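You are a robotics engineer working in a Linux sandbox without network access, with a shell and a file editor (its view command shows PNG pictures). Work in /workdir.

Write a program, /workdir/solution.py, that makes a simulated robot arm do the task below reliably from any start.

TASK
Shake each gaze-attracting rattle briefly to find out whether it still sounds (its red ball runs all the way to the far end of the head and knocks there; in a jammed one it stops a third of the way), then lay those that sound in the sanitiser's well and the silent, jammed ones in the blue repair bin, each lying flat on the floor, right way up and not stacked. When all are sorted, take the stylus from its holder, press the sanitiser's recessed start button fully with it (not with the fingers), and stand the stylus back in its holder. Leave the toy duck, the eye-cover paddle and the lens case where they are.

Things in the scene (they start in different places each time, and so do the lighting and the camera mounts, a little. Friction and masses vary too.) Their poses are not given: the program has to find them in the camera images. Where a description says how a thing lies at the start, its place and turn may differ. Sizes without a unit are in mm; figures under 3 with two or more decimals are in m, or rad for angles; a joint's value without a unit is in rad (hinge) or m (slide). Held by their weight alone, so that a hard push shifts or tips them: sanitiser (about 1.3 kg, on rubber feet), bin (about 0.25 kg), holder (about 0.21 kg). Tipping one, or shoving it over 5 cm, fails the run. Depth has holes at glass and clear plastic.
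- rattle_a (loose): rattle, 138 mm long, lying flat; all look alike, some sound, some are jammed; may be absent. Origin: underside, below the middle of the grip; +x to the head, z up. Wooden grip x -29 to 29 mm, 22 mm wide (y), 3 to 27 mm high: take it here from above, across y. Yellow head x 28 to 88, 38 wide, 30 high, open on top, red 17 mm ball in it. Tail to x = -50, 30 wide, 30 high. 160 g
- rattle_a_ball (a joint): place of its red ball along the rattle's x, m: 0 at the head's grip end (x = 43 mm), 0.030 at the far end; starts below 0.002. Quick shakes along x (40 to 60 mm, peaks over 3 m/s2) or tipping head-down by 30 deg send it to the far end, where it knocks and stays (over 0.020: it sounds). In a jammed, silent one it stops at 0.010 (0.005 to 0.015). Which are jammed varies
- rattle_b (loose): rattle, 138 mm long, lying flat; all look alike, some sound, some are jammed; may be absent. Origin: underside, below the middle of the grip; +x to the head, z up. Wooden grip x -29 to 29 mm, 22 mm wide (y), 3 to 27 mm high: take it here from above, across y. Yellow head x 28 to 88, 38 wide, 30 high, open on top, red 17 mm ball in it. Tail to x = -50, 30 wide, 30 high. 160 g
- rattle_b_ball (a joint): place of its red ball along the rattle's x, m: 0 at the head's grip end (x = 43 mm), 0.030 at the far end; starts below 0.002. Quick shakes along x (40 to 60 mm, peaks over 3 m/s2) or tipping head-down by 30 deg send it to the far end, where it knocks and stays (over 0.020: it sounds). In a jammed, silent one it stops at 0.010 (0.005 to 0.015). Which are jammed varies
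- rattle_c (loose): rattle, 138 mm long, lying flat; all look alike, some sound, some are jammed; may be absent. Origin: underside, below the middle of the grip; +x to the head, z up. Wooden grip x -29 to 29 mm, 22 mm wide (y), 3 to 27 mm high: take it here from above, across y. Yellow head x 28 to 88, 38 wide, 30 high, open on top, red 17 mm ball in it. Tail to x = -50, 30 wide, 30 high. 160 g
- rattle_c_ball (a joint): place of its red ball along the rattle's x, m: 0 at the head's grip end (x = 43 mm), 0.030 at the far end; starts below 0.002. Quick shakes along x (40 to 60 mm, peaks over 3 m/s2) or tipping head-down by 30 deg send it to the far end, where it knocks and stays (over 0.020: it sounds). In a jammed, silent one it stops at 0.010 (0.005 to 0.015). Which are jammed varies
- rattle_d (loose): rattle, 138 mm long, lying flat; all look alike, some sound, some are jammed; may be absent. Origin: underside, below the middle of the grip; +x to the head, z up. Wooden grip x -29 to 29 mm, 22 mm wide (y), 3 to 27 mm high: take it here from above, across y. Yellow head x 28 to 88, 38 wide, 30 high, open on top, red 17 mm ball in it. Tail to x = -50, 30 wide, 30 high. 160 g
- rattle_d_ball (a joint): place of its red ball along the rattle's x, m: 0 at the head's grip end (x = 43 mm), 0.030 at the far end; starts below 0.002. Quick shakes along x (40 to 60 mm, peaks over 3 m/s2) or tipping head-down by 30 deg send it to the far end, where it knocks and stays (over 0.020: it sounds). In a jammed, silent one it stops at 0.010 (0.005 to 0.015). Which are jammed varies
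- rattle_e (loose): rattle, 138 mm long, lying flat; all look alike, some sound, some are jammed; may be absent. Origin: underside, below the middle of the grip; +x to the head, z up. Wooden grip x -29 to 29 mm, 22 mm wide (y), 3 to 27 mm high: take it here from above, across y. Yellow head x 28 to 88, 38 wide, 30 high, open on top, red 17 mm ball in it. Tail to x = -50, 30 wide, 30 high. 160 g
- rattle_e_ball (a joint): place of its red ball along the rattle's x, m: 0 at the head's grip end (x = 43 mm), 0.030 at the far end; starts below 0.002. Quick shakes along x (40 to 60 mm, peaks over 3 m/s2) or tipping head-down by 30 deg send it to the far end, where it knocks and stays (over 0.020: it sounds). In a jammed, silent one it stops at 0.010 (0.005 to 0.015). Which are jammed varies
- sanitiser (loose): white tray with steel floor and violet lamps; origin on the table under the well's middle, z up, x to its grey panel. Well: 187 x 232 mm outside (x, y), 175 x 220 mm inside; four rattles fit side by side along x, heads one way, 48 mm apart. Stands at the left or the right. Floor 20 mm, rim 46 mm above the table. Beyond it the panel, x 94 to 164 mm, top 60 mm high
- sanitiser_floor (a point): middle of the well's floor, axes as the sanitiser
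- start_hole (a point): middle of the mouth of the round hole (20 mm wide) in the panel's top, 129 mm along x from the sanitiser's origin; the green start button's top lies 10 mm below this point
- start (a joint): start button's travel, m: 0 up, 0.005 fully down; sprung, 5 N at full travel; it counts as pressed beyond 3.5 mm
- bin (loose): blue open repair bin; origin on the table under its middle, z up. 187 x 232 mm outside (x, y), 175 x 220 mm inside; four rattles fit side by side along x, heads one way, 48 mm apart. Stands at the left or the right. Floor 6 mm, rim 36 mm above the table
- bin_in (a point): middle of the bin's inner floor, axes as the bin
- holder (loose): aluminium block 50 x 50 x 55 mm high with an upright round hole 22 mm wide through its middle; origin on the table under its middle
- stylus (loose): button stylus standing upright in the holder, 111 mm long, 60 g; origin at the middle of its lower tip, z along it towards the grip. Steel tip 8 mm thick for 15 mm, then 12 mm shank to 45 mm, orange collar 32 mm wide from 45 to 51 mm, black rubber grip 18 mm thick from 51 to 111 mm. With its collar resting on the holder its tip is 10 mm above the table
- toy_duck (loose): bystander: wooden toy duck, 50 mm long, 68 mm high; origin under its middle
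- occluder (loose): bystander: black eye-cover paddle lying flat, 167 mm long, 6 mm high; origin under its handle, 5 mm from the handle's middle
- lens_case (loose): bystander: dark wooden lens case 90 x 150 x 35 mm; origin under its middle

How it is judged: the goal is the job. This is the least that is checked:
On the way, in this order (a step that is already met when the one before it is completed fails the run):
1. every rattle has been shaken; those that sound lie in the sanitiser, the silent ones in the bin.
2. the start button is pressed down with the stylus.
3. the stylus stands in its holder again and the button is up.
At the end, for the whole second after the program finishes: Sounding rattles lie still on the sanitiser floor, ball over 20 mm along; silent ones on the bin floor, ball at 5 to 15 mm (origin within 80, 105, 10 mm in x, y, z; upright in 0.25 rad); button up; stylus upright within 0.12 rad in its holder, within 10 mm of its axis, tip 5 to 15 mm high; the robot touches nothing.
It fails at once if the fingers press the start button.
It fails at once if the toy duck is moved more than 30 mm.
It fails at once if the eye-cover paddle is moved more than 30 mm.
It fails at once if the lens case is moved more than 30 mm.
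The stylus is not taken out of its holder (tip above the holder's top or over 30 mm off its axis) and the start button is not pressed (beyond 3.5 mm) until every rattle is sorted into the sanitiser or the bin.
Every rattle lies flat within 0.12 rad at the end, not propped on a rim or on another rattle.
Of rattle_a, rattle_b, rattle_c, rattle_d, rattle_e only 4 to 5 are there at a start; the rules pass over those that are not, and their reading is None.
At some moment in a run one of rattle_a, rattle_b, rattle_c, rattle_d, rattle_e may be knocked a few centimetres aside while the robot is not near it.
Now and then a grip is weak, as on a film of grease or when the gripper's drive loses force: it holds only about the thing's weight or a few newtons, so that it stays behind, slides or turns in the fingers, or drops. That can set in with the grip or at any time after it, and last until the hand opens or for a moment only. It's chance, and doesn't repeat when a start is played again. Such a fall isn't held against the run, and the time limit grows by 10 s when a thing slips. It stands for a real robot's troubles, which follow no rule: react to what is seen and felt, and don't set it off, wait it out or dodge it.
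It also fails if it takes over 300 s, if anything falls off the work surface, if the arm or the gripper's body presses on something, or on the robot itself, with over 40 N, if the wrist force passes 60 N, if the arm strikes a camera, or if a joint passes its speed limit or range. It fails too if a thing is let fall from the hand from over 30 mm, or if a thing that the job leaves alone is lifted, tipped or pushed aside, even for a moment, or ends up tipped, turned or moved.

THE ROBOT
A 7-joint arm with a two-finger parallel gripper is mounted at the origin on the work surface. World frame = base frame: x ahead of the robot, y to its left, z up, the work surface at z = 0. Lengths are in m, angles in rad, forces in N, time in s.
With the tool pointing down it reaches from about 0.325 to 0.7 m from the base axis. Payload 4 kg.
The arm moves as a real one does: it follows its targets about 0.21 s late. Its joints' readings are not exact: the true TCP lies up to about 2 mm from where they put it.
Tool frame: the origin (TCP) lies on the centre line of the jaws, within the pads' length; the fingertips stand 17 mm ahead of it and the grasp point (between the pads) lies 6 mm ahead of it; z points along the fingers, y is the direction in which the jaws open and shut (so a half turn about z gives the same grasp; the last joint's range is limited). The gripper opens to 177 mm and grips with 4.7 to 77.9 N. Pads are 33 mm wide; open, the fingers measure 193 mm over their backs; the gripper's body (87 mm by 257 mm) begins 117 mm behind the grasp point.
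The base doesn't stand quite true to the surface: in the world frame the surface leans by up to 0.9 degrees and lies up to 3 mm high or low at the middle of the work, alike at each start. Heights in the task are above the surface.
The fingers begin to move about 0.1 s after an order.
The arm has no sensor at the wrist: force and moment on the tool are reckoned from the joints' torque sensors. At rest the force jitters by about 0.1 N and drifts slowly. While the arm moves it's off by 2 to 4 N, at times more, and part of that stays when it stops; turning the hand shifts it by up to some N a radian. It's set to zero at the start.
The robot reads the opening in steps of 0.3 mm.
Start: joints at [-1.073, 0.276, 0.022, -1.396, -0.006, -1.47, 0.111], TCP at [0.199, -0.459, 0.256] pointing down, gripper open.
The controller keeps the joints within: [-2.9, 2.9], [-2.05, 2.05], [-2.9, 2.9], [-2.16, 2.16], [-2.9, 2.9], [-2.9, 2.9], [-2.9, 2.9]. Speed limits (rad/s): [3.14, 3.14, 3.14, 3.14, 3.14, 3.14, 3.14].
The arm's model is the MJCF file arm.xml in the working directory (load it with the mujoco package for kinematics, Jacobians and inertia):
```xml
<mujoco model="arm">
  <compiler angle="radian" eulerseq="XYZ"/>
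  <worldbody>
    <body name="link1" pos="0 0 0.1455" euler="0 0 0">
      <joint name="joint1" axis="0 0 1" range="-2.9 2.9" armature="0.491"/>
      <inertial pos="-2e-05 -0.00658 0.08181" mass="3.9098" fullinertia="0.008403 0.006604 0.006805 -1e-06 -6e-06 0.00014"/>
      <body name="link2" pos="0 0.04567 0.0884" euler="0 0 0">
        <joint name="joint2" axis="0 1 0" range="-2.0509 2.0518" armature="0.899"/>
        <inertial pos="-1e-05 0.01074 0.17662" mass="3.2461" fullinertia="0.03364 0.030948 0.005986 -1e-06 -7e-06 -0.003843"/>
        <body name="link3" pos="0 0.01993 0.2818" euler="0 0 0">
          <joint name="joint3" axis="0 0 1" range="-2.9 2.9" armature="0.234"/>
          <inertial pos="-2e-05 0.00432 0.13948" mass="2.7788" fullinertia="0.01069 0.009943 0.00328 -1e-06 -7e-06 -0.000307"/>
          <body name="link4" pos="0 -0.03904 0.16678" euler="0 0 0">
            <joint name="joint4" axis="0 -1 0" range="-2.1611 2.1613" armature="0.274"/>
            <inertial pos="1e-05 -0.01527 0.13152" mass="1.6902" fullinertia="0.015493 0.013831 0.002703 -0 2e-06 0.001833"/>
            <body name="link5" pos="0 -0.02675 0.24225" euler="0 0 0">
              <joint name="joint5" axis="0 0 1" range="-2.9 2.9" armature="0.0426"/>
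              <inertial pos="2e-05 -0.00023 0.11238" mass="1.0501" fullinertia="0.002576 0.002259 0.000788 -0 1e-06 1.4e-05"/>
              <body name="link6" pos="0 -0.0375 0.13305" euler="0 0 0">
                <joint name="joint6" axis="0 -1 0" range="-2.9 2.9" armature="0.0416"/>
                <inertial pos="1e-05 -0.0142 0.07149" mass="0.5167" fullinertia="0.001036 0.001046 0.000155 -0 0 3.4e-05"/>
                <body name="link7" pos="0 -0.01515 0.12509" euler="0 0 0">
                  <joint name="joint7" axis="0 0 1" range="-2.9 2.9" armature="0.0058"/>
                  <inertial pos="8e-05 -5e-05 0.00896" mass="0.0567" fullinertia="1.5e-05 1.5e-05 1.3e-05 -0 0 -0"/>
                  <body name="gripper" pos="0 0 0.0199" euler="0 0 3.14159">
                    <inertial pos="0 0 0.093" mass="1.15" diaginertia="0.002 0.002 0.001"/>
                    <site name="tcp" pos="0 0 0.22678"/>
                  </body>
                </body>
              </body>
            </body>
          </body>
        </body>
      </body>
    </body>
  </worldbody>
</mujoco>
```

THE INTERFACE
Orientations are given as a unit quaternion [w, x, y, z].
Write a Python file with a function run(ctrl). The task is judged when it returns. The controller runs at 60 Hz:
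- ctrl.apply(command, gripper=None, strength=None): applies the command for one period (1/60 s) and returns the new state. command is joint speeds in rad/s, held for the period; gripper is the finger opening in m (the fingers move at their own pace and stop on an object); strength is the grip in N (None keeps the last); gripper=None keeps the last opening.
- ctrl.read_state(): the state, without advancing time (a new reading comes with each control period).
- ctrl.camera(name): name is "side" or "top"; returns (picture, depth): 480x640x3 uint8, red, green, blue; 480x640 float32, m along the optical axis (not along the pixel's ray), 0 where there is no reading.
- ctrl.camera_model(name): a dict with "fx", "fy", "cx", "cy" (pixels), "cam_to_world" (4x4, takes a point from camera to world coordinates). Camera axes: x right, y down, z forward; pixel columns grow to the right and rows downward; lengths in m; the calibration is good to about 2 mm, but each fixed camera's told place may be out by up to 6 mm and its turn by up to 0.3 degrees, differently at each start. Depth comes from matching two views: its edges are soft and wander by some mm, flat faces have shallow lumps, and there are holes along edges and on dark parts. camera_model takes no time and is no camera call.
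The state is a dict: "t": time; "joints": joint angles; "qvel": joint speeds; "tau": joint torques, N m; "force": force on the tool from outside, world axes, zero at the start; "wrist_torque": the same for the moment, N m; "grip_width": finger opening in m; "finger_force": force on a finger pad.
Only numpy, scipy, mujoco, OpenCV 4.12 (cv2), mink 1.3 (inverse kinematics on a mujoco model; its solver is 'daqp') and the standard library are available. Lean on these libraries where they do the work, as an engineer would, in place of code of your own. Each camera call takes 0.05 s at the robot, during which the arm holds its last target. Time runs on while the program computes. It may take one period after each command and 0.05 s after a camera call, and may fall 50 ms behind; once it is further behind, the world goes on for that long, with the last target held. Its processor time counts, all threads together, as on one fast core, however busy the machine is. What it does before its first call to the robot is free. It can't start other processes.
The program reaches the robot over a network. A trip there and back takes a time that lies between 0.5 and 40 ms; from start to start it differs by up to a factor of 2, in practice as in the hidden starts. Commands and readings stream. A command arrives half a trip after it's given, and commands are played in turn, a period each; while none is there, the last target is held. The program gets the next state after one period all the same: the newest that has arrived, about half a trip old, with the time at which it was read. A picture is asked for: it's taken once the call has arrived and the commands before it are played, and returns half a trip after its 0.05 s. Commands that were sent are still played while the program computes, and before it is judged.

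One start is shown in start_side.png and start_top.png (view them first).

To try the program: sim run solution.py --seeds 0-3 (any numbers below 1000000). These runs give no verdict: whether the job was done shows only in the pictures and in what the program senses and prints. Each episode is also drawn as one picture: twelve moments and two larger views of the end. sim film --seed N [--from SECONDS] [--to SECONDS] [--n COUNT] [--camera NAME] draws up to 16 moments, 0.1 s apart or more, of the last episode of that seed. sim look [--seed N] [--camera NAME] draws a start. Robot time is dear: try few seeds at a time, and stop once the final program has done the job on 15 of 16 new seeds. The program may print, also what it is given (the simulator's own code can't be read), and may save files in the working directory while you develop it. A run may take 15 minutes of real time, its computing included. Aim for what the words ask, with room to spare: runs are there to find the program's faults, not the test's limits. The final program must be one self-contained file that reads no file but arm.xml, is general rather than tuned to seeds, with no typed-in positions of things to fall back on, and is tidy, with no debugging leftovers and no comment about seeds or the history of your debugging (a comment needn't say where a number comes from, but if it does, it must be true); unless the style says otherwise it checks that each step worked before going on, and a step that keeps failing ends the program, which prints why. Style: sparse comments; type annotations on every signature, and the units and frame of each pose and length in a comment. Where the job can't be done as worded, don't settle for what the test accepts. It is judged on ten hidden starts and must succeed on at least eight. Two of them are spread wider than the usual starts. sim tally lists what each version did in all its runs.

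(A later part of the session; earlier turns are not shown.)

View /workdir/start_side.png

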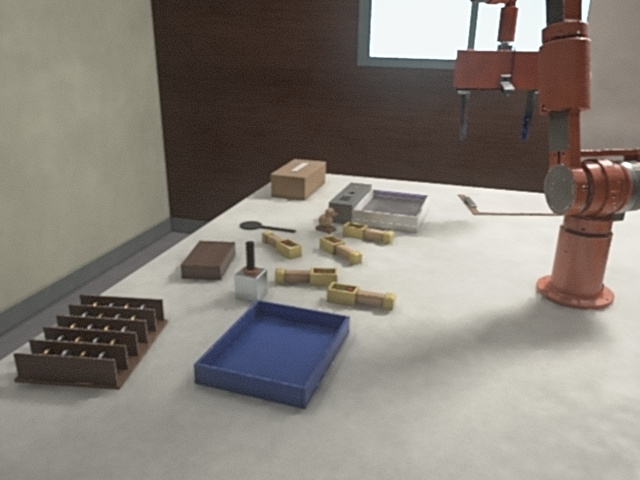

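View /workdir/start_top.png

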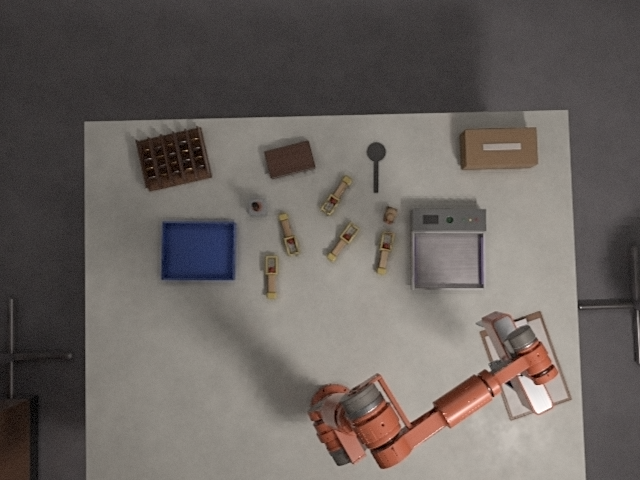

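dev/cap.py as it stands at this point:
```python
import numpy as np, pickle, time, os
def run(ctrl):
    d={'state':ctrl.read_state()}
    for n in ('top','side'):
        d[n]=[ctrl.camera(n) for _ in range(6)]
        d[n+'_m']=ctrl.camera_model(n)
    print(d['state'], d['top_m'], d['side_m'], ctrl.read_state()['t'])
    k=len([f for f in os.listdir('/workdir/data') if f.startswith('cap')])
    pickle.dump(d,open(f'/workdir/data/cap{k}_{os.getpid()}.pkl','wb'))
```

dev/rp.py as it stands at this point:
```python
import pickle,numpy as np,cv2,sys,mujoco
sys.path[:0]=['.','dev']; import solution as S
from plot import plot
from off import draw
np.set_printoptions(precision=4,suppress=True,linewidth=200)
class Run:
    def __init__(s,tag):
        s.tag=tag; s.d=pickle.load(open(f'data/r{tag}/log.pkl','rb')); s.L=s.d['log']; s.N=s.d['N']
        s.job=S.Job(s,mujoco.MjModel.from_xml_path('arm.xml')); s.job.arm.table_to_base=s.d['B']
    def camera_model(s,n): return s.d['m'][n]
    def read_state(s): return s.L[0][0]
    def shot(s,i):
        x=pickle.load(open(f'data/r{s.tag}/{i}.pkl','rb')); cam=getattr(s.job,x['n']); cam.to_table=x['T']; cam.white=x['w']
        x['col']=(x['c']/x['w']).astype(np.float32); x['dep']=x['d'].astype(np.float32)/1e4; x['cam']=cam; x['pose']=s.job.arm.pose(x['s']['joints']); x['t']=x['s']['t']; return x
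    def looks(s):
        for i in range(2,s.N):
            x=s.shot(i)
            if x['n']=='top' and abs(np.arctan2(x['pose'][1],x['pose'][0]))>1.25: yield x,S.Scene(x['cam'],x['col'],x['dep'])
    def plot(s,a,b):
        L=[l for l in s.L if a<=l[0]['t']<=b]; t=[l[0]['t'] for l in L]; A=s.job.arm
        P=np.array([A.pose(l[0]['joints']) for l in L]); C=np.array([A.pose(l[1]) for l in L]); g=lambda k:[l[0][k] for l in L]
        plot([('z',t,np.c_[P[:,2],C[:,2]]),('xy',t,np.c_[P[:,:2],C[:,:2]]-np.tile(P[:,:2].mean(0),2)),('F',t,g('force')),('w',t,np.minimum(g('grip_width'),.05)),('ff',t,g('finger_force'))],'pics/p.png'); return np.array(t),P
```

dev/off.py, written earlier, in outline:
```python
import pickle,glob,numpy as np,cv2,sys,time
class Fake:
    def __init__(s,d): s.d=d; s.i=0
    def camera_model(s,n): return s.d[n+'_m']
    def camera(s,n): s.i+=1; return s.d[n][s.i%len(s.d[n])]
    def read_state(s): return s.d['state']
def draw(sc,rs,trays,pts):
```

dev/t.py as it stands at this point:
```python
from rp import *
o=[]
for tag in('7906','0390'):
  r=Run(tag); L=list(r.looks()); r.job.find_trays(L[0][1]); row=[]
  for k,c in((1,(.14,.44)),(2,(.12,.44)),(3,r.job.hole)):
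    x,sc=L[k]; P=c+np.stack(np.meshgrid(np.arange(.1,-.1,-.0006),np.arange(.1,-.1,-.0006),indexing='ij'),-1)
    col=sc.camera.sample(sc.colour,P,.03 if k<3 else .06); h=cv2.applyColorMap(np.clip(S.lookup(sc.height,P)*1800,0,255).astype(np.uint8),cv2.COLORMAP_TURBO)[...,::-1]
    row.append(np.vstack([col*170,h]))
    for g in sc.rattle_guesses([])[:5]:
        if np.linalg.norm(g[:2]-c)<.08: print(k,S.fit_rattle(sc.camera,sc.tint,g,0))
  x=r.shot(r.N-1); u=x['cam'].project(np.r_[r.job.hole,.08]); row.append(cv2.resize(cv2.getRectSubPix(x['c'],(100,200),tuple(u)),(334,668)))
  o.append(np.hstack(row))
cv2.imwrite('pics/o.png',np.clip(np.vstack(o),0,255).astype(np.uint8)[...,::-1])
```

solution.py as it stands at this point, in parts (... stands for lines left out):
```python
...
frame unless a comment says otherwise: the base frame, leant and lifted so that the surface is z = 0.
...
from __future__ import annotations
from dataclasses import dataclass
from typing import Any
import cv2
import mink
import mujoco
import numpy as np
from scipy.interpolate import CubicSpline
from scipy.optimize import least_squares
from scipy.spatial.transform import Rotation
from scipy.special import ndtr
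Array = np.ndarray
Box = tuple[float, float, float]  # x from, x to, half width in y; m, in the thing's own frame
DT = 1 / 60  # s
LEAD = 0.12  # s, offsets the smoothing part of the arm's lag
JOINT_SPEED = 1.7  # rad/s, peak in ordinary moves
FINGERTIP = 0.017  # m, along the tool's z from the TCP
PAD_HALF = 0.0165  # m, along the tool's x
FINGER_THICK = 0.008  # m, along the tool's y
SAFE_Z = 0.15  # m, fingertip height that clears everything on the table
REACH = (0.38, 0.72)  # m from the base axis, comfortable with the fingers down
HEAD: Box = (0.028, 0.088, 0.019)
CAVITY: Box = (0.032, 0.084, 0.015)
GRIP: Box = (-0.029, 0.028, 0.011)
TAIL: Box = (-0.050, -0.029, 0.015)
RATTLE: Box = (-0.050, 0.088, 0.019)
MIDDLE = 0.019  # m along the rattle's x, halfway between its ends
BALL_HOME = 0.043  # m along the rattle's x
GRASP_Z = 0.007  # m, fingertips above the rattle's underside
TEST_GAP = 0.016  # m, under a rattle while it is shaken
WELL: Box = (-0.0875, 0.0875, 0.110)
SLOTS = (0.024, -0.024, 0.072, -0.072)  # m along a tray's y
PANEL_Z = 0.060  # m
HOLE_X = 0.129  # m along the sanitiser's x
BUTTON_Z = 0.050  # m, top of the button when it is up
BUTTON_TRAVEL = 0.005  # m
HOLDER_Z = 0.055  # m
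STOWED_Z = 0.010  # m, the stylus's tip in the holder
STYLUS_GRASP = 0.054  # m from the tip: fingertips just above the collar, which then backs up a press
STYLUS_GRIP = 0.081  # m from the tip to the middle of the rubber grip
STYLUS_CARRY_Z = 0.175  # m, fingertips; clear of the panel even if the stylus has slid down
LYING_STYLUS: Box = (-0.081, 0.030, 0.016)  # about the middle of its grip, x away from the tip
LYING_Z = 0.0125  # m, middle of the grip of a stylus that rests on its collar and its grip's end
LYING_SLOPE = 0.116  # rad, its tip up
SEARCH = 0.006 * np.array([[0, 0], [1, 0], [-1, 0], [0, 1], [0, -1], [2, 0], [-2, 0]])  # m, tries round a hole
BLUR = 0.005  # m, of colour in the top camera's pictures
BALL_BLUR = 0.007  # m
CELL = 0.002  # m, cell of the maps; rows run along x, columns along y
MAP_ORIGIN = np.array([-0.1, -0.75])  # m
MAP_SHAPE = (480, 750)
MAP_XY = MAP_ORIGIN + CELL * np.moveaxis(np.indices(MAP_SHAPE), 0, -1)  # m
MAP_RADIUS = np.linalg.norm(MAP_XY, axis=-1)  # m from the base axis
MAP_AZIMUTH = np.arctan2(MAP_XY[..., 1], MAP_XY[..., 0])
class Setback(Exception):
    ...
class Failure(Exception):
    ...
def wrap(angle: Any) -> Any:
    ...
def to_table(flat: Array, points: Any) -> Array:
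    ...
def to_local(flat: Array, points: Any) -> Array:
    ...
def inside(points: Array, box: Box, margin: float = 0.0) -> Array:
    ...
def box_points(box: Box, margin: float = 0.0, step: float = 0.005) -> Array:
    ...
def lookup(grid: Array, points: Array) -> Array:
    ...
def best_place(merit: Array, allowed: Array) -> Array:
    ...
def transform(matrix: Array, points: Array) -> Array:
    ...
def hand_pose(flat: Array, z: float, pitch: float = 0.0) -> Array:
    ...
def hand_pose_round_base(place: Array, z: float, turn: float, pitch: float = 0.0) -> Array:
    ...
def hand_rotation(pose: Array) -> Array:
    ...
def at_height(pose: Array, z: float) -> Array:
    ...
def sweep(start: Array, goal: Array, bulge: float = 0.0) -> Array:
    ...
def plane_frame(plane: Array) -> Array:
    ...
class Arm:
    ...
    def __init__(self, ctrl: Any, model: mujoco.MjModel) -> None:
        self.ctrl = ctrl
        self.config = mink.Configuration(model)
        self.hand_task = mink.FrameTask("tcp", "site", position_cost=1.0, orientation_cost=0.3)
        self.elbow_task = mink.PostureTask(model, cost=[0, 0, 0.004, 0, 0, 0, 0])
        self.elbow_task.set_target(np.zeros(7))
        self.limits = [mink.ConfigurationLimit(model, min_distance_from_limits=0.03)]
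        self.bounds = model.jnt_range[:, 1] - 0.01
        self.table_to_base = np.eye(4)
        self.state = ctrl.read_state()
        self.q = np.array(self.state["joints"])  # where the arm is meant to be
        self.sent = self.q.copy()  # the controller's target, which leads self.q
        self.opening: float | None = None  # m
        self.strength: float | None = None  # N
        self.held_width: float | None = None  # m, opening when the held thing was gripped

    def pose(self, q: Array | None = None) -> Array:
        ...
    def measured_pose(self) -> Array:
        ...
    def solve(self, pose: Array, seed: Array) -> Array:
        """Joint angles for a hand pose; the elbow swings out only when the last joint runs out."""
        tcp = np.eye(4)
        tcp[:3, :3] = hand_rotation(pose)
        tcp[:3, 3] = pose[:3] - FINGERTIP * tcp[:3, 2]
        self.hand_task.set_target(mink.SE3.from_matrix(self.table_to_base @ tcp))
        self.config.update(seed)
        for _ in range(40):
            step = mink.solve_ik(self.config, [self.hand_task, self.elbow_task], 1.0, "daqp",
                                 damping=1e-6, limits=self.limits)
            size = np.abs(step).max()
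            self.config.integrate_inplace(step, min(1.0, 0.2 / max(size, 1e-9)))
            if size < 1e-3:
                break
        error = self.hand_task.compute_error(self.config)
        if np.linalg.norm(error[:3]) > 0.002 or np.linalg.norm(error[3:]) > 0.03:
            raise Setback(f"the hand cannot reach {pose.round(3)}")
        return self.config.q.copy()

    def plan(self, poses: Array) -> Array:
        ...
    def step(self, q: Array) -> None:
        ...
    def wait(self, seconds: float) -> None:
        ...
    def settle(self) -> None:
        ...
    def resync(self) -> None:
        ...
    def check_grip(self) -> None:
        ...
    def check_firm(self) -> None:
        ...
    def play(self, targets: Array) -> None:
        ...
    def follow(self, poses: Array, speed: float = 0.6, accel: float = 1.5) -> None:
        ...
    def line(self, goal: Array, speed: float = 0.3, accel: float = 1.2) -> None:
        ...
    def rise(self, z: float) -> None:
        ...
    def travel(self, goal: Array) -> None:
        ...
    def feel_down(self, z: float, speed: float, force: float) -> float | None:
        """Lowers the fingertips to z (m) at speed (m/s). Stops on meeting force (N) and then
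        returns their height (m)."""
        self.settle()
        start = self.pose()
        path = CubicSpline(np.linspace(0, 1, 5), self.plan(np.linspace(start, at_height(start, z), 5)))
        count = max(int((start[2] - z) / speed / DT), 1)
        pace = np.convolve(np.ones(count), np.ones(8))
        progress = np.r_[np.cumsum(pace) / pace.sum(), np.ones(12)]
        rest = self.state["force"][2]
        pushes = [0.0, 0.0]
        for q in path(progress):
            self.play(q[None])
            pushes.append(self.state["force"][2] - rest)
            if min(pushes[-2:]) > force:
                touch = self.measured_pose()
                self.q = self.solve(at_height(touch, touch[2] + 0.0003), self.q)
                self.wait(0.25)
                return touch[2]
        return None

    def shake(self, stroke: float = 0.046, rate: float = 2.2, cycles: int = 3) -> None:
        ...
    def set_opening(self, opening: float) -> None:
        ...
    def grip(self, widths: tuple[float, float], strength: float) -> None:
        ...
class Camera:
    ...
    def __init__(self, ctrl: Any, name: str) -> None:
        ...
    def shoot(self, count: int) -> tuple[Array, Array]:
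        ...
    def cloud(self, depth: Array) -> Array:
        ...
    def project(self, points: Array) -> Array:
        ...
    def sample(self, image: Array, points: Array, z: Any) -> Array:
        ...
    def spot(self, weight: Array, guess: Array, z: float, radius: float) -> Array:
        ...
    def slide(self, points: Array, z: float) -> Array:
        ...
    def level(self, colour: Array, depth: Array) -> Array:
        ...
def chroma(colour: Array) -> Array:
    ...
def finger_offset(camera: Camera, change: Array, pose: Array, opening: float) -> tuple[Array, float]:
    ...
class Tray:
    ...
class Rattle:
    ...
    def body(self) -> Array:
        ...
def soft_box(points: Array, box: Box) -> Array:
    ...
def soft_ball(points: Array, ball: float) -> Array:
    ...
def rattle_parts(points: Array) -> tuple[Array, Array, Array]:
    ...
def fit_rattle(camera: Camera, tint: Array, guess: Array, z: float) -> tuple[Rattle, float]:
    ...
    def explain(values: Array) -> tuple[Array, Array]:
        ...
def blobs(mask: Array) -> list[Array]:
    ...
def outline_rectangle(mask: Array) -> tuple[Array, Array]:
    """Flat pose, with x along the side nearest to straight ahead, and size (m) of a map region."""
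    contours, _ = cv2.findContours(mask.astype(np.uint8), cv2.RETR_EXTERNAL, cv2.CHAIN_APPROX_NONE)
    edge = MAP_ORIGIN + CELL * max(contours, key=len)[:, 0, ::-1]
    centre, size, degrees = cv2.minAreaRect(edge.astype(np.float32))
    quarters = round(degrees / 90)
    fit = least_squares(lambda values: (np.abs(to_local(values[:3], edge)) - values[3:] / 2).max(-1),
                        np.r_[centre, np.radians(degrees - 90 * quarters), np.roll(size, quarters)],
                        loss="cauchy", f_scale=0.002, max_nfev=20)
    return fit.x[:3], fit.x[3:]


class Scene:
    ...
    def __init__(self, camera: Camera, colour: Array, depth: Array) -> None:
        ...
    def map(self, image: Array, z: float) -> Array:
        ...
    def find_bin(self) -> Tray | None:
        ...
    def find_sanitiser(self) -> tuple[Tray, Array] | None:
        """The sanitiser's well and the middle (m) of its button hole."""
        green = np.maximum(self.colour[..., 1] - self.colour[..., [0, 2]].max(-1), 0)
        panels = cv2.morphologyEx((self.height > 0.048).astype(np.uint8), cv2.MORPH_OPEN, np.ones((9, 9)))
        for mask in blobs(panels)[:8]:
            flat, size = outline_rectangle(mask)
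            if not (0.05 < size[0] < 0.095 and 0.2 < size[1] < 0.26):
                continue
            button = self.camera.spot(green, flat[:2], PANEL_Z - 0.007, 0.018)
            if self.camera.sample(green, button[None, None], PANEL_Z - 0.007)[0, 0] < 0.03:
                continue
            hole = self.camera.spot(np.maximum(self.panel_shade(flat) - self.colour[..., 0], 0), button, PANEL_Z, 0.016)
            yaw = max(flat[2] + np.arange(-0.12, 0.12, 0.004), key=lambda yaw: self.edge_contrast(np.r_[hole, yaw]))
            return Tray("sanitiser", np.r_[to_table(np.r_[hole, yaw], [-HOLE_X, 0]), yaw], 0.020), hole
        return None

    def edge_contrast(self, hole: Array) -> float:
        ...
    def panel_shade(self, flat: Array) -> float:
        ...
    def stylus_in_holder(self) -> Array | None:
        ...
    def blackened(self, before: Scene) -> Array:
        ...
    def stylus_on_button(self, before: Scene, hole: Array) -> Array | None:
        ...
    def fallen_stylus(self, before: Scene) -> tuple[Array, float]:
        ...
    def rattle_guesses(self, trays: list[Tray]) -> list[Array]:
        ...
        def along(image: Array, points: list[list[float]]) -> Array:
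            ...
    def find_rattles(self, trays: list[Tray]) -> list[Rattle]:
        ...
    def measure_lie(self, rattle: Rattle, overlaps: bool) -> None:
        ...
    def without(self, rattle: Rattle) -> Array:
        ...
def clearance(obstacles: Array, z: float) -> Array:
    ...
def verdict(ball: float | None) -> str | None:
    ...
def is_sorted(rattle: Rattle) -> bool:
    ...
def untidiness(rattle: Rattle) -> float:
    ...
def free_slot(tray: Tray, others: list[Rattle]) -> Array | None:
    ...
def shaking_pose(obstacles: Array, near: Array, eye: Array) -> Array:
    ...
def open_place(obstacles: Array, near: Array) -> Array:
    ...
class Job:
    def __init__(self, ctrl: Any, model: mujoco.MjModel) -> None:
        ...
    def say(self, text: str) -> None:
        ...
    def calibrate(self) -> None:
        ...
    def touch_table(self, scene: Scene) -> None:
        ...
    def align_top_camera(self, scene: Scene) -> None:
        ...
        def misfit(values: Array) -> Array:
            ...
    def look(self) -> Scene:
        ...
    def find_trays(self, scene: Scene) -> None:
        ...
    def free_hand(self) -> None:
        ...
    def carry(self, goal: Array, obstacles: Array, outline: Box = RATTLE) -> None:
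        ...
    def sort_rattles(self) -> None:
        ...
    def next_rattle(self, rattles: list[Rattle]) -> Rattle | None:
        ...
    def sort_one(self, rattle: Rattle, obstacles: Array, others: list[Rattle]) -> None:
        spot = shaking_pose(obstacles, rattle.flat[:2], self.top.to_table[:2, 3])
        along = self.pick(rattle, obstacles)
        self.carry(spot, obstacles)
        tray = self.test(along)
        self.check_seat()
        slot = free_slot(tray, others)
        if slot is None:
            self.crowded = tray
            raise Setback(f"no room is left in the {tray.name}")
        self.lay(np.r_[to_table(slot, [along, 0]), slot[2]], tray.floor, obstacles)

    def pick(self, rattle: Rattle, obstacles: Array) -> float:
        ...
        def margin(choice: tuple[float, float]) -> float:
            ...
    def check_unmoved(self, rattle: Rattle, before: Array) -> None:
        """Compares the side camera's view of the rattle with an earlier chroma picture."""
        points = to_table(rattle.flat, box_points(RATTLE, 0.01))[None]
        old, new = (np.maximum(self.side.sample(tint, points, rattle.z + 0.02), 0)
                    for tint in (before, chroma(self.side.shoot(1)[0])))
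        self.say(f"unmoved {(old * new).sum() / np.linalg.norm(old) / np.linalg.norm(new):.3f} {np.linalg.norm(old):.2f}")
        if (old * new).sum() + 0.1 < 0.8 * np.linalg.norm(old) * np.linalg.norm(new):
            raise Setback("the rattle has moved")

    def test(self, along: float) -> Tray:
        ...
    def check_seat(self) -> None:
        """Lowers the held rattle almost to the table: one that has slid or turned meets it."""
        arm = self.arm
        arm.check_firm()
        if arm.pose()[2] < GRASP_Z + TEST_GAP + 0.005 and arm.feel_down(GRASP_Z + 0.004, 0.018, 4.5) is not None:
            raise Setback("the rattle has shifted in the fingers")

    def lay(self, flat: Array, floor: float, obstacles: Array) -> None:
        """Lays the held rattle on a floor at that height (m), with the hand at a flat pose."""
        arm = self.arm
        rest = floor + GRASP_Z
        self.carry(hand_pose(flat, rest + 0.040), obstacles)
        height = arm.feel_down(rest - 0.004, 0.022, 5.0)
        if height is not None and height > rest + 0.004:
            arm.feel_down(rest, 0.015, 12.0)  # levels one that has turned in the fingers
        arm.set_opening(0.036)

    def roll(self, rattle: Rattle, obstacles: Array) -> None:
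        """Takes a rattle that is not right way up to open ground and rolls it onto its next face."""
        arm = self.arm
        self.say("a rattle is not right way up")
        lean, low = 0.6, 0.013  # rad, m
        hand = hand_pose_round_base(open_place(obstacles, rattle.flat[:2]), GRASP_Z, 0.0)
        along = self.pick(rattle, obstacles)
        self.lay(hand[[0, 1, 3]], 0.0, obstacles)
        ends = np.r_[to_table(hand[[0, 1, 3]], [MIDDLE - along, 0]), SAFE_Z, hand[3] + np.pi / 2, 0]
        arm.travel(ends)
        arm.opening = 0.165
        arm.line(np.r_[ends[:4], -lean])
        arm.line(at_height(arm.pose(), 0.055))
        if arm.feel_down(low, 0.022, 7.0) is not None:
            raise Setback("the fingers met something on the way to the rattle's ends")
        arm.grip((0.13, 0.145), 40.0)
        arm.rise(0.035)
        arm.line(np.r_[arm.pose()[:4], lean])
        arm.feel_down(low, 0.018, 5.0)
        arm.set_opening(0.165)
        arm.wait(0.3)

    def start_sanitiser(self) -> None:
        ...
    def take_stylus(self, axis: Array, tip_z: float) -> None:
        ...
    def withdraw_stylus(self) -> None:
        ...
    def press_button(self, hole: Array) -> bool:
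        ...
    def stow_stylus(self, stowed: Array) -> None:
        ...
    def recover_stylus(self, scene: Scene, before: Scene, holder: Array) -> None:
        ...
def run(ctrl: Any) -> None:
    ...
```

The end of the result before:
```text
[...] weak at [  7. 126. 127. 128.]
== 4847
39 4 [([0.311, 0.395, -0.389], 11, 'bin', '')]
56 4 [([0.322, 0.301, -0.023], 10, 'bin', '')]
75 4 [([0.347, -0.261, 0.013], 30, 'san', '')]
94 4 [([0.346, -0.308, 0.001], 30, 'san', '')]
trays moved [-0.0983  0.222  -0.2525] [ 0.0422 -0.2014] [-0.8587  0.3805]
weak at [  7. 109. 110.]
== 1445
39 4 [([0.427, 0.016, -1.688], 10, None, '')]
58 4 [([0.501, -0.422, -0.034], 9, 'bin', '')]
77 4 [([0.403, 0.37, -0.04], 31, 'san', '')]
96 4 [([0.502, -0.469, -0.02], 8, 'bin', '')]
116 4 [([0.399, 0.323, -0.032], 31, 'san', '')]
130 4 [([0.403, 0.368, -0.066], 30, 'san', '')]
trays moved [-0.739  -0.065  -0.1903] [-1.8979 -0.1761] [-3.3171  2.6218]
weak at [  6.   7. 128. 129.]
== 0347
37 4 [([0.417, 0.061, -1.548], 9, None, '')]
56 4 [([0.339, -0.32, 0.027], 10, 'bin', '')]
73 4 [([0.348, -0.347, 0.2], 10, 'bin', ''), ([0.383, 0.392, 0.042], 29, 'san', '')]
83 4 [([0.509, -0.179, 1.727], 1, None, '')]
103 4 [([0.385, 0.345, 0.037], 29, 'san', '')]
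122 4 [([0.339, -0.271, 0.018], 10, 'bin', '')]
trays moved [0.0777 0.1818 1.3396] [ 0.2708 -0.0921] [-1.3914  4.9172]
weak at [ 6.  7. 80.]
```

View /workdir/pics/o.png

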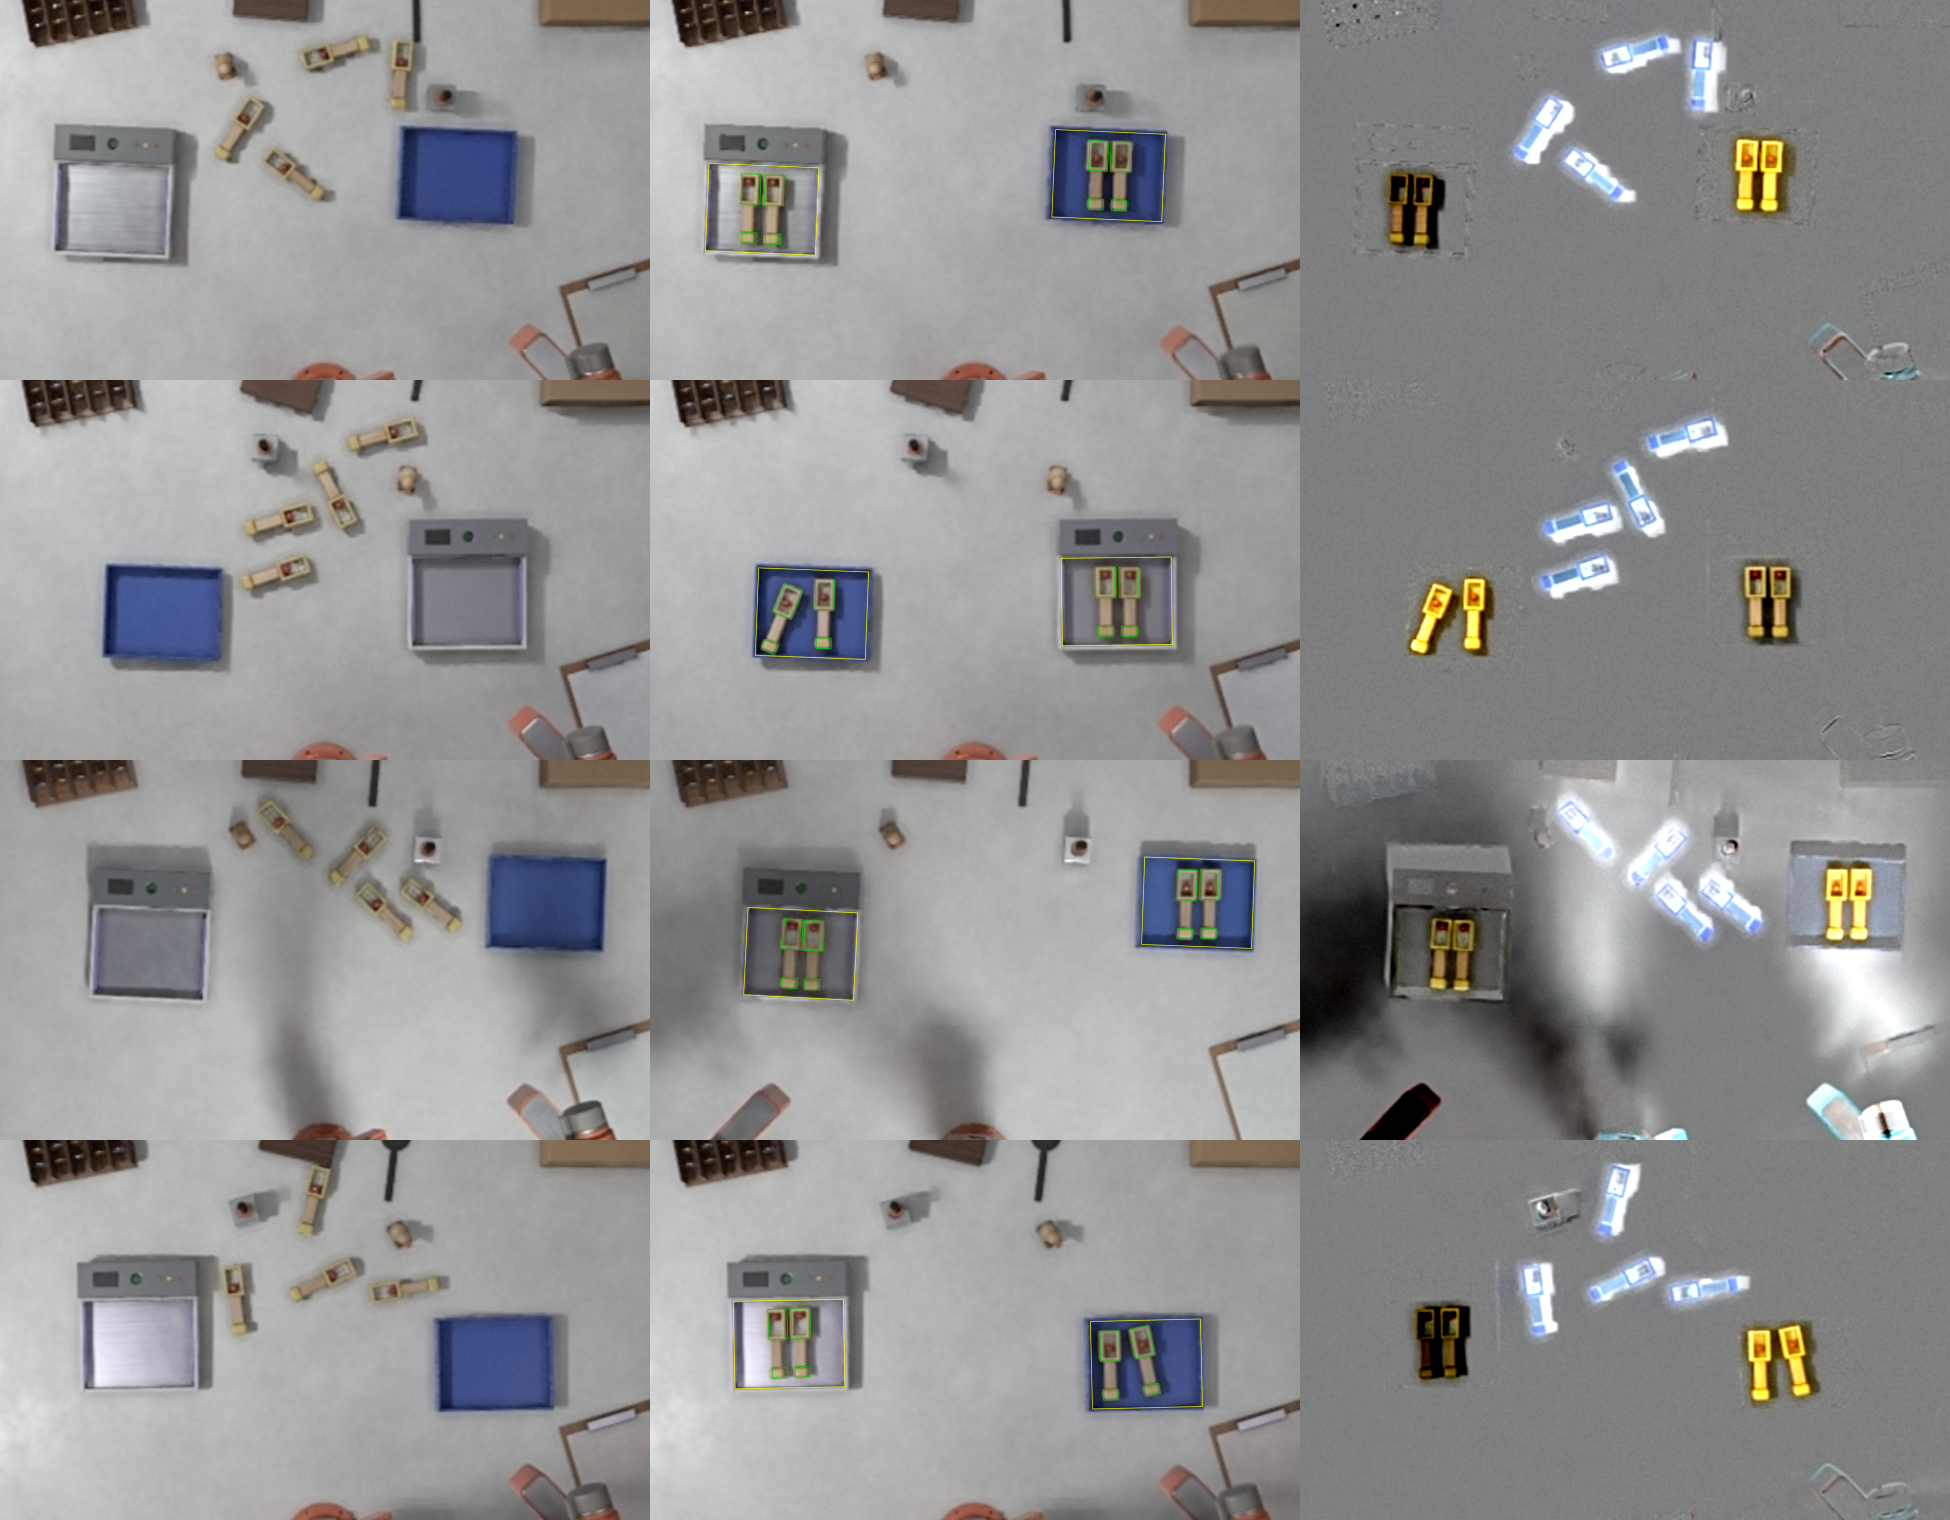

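```bash
cd /workdir; python - <<'E'
s=open('solution.py').read()
def rep(a,b):
    global s
    assert a in s,a
    s=s.replace(a,b)
rep('''            pushes.append(self.state["force"][2] - rest)
''','''            pushes.append(self.state["force"][2] - rest)
            rest += np.clip(pushes[-1], -4 * DT, 4 * DT)  # the reckoned force drifts on the move
''')
rep('''        self.say(f"unmoved {(old * new).sum() / np.linalg.norm(old) / np.linalg.norm(new):.3f} {np.linalg.norm(old):.2f}")
''','')
rep("+ 0.1 < 0.8 *","+ 0.1 < 0.94 *")
rep("orientation_cost=0.3","orientation_cost=0.05"); rep("0, 0, 0.004, 0","0, 0, 0.0015, 0"); rep("np.linalg.norm(error[3:]) > 0.03","np.linalg.norm(error[3:]) > 0.12"); rep("damping=1e-6","damping=1e-7")
rep('''        """Joint angles for a hand pose; the elbow swings out only when the last joint runs out."""''','''        """Joint angles for a hand pose. The elbow swings out only when the last joint runs out,
        and the hand leans a little at the edges of the reach."""''')
rep('''    """Flat pose, with x along the side nearest to straight ahead, and size (m) of a map region."""''','''    """Flat pose, with x along the shorter side and away from the robot, and size (m) of a map region."""''')
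rep('''    quarters = round(degrees / 90)
''','''    yaw = wrap(2 * np.radians(degrees + 90 * (size[0] > size[1]))) / 2
''')
rep("np.r_[centre, np.radians(degrees - 90 * quarters), np.roll(size, quarters)],\n                        loss","np.r_[centre, yaw, sorted(size)], loss")
rep('''            yaw = max(flat[2] + np.arange''','''            beside = [lookup(self.height, to_table(flat, box_points((x - 0.07, x + 0.07, 0.1)))).mean() for x in (-HOLE_X, HOLE_X)]
            flat[2] += np.pi * (beside[1] > beside[0])
            yaw = max(flat[2] + np.arange''')
rep('''        self.lay(np.r_[to_table(slot, [along, 0]), slot[2]], tray.floor, obstacles)
''','''        if not self.lower(np.r_[to_table(slot, [along, 0]), slot[2]], tray.floor, obstacles):
            self.carry(spot, obstacles)
            raise Setback(f"something is in the way in the {tray.name}")
        self.arm.set_opening(RELEASE)
''')
rep('''    def lay(self, flat: Array, floor: float, obstacles: Array) -> None:
        """Lays the held rattle on a floor at that height (m), with the hand at a flat pose."""''','''    def lower(self, flat: Array, floor: float, obstacles: Array) -> bool:
        """Brings the held rattle down, the hand at a flat pose; true if it got to the floor (m)."""''')
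rep('''            arm.feel_down(rest, 0.015, 12.0)  # levels one that has turned in the fingers
        arm.set_opening(0.036)
''','''            height = arm.feel_down(rest, 0.015, 12.0)  # levels one that has turned in the fingers
        return height is None or height < rest + 0.018
''')
rep('''        self.lay(hand[[0, 1, 3]], 0.0, obstacles)
''','''        if not self.lower(hand[[0, 1, 3]], 0.0, obstacles):
            raise Setback("something is in the way on the table")
        arm.set_opening(RELEASE)
''')
rep("TEST_GAP = ","RELEASE = 0.036  # m, opening that lets go of a rattle and fits between its neighbours\nTEST_GAP = ")
open('solution.py','w').write(s)
E
rm -r data/r0390 data/r7906; sed -i '/print(d/d; s/range(6)/range(4)/' dev/cap.py; sim run dev/cap.py --seeds 100-115 | tail -1
cat > dev/t.py <<'E'
from rp import *
from off import Fake
import glob
def amps(sc,q):
    loc=S.box_points(S.RATTLE,.006,.003); seen=sc.camera.sample(sc.tint,S.to_table(q.flat,loc)[None],q.z+.024)[0]
    b=np.stack([S.soft_ball(loc,q.ball or 0),*S.rattle_parts(loc),np.ones(len(loc))],-1); t=np.linalg.lstsq(b,seen)[0]; return t[0,1],t[1,0],t[3,0],S.fit_rattle(sc.camera,sc.tint,q.flat,q.z)[1]
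o=[]
for f in sorted(glob.glob('data/cap*')):
    j=S.Job(Fake(pickle.load(open(f,'rb'))),mujoco.MjModel.from_xml_path('arm.xml')); c,D=j.top.shoot(4); j.top.level(c,D)
    sc=S.Scene(j.top,c/j.top.white,D); j.find_trays(sc); T=list(j.trays.values()); rs=sc.find_rattles(T); st=sc.stylus_in_holder()
    A=np.array([amps(sc,q) for q in rs]); near=np.linalg.norm(S.MAP_XY-st,axis=-1)<.015
    print(len(rs),j.top.white.round(),A.min(0).round(2),'sty',(sc.height[near]>.09).sum(),sc.height[near].max().round(3),'r',[np.hypot(*q.flat[:2]).round(2).item() for q in rs],np.hypot(*j.hole).round(2),[t.flat[2].round(2).item() for t in T],any(q.propped for q in rs))
    o.append(cv2.resize(draw(sc,rs,T,[j.hole,st])[:560],None,fx=.4,fy=.4,interpolation=cv2.INTER_AREA))
o+=[0*o[0]]*2; cv2.imwrite('pics/o.png',np.vstack([np.hstack(o[i:i+4]) for i in range(0,24,4)]))
for tag in('1817','1445'):
  r=Run(tag); A=[]
  for x,sc in r.looks():
    r.job.find_trays(sc); A+=[(q.ball is None,*amps(sc,q)) for q in sc.find_rattles(list(r.job.trays.values()))]
  A=np.array(A); print(A[A[:,0]==1].round(2),A[A[:,0]==0].min(0))
a=j.arm; q0=a.q
for r in(.32,.335,.35,.37,.5,.72,.77):
    for rho in(0,1.5,3.1,-3.0):
        try:
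            a.q=q0; a.q=a.plan(S.sweep(a.pose(),np.array([r,0,.15,rho,0])))[-1]; p=a.pose(); g=np.array([r,0,.007,p[3]+S.wrap(rho-p[3]),0])
            P=a.plan(np.linspace(p,g,7)); q=P[-1]; print(r,rho,q.round(2),a.pose(q)-g,np.linalg.norm(a.hand_task.compute_error(a.config)[3:]).round(3),np.abs(np.diff(P,axis=0)).max().round(2))
        except S.Setback as e: print(r,rho,e)
E
python dev/t.py
```

View /workdir/pics/o.png

```text
16 run
4 [134. 129. 128.] [0.22 0.29 0.02 0.97] sty 77 0.11 r [0.67, 0.46, 0.72, 0.57] 0.68 [-0.04, -0.04] False
5 [132. 128. 127.] [0.29 0.3  0.03 0.97] sty 73 0.112 r [0.56, 0.64, 0.65, 0.58, 0.45] 0.67 [-0.0, -0.0] False
4 [140. 135. 134.] [0.26 0.39 0.03 0.97] sty 82 0.111 r [0.63, 0.67, 0.47, 0.48] 0.71 [-0.04, -0.01] False
4 [136. 134. 128.] [ 0.25  0.26 -0.    0.97] sty 69 0.108 r [0.46, 0.43, 0.69, 0.52] 0.7 [-0.01, -0.03] False
4 [144. 142. 137.] [ 0.18  0.24 -0.01  0.96] sty 82 0.114 r [0.6, 0.48, 0.68, 0.45] 0.64 [0.03, 0.05] False
4 [132. 129. 124.] [0.29 0.34 0.   0.97] sty 92 0.113 r [0.67, 0.65, 0.62, 0.45] 0.71 [-0.02, 0.04] False
4 [140. 132. 131.] [0.28 0.34 0.02 0.96] sty 93 0.112 r [0.71, 0.71, 0.49, 0.59] 0.59 [-0.02, 0.0] False
4 [138. 134. 132.] [0.27 0.29 0.01 0.97] sty 63 0.108 r [0.43, 0.5, 0.62, 0.57] 0.6 [0.0, 0.02] False
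4 [143. 138. 132.] [ 0.25  0.2  -0.01  0.97] sty 67 0.11 r [0.7, 0.55, 0.58, 0.64] 0.6 [0.01, 0.05] False
4 [143. 139. 136.] [0.19 0.23 0.01 0.96] sty 63 0.106 r [0.46, 0.6, 0.7, 0.52] 0.72 [-0.0, -0.04] False
5 [132. 122. 120.] [0.33 0.4  0.05 0.96] sty 69 0.111 r [0.54, 0.47, 0.61, 0.72, 0.55] 0.65 [-0.05, -0.02] False
4 [149. 145. 142.] [0.29 0.38 0.07 0.97] sty 83 0.112 r [0.7, 0.5, 0.44, 0.59] 0.62 [0.04, -0.01] False
5 [135. 130. 126.] [0.23 0.41 0.02 0.97] sty 76 0.11 r [0.7, 0.58, 0.7, 0.49, 0.51] 0.7 [0.02, 0.01] False
5 [134. 131. 124.] [0.23 0.3  0.   0.96] sty 61 0.106 r [0.45, 0.71, 0.54, 0.71, 0.56] 0.63 [0.03, 0.0] False
4 [131. 127. 121.] [0.28 0.23 0.02 0.95] sty 93 0.115 r [0.7, 0.6, 0.53, 0.43] 0.57 [0.01, -0.04] False
4 [144. 138. 132.] [0.29 0.38 0.03 0.97] sty 81 0.109 r [0.54, 0.55, 0.72, 0.51] 0.63 [-0.05, 0.02] False
4 [151. 142. 140.] [0.23 0.26 0.03 0.96] sty 71 0.109 r [0.55, 0.5, 0.6, 0.65] 0.64 [-0.05, -0.04] False
4 [138. 136. 132.] [0.24 0.24 0.01 0.95] sty 63 0.111 r [0.5, 0.52, 0.67, 0.54] 0.65 [0.02, 0.02] False
4 [146. 141. 133.] [ 0.26  0.28 -0.01  0.96] sty 50 0.107 r [0.51, 0.54, 0.64, 0.69] 0.62 [0.04, 0.02] False
4 [140. 135. 129.] [0.24 0.28 0.   0.96] sty 81 0.112 r [0.7, 0.47, 0.63, 0.5] 0.6 [0.01, -0.01] False
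Traceback (most recent call last):
  File "/workdir/dev/t.py", line 11, in <module>
    A=np.array([amps(sc,q) for q in rs]); near=np.linalg.norm(S.MAP_XY-st,axis=-1)<.015
                                                              ~~~~~~~~^~~
TypeError: unsupported operand type(s) for -: 'float' and 'NoneType'
```

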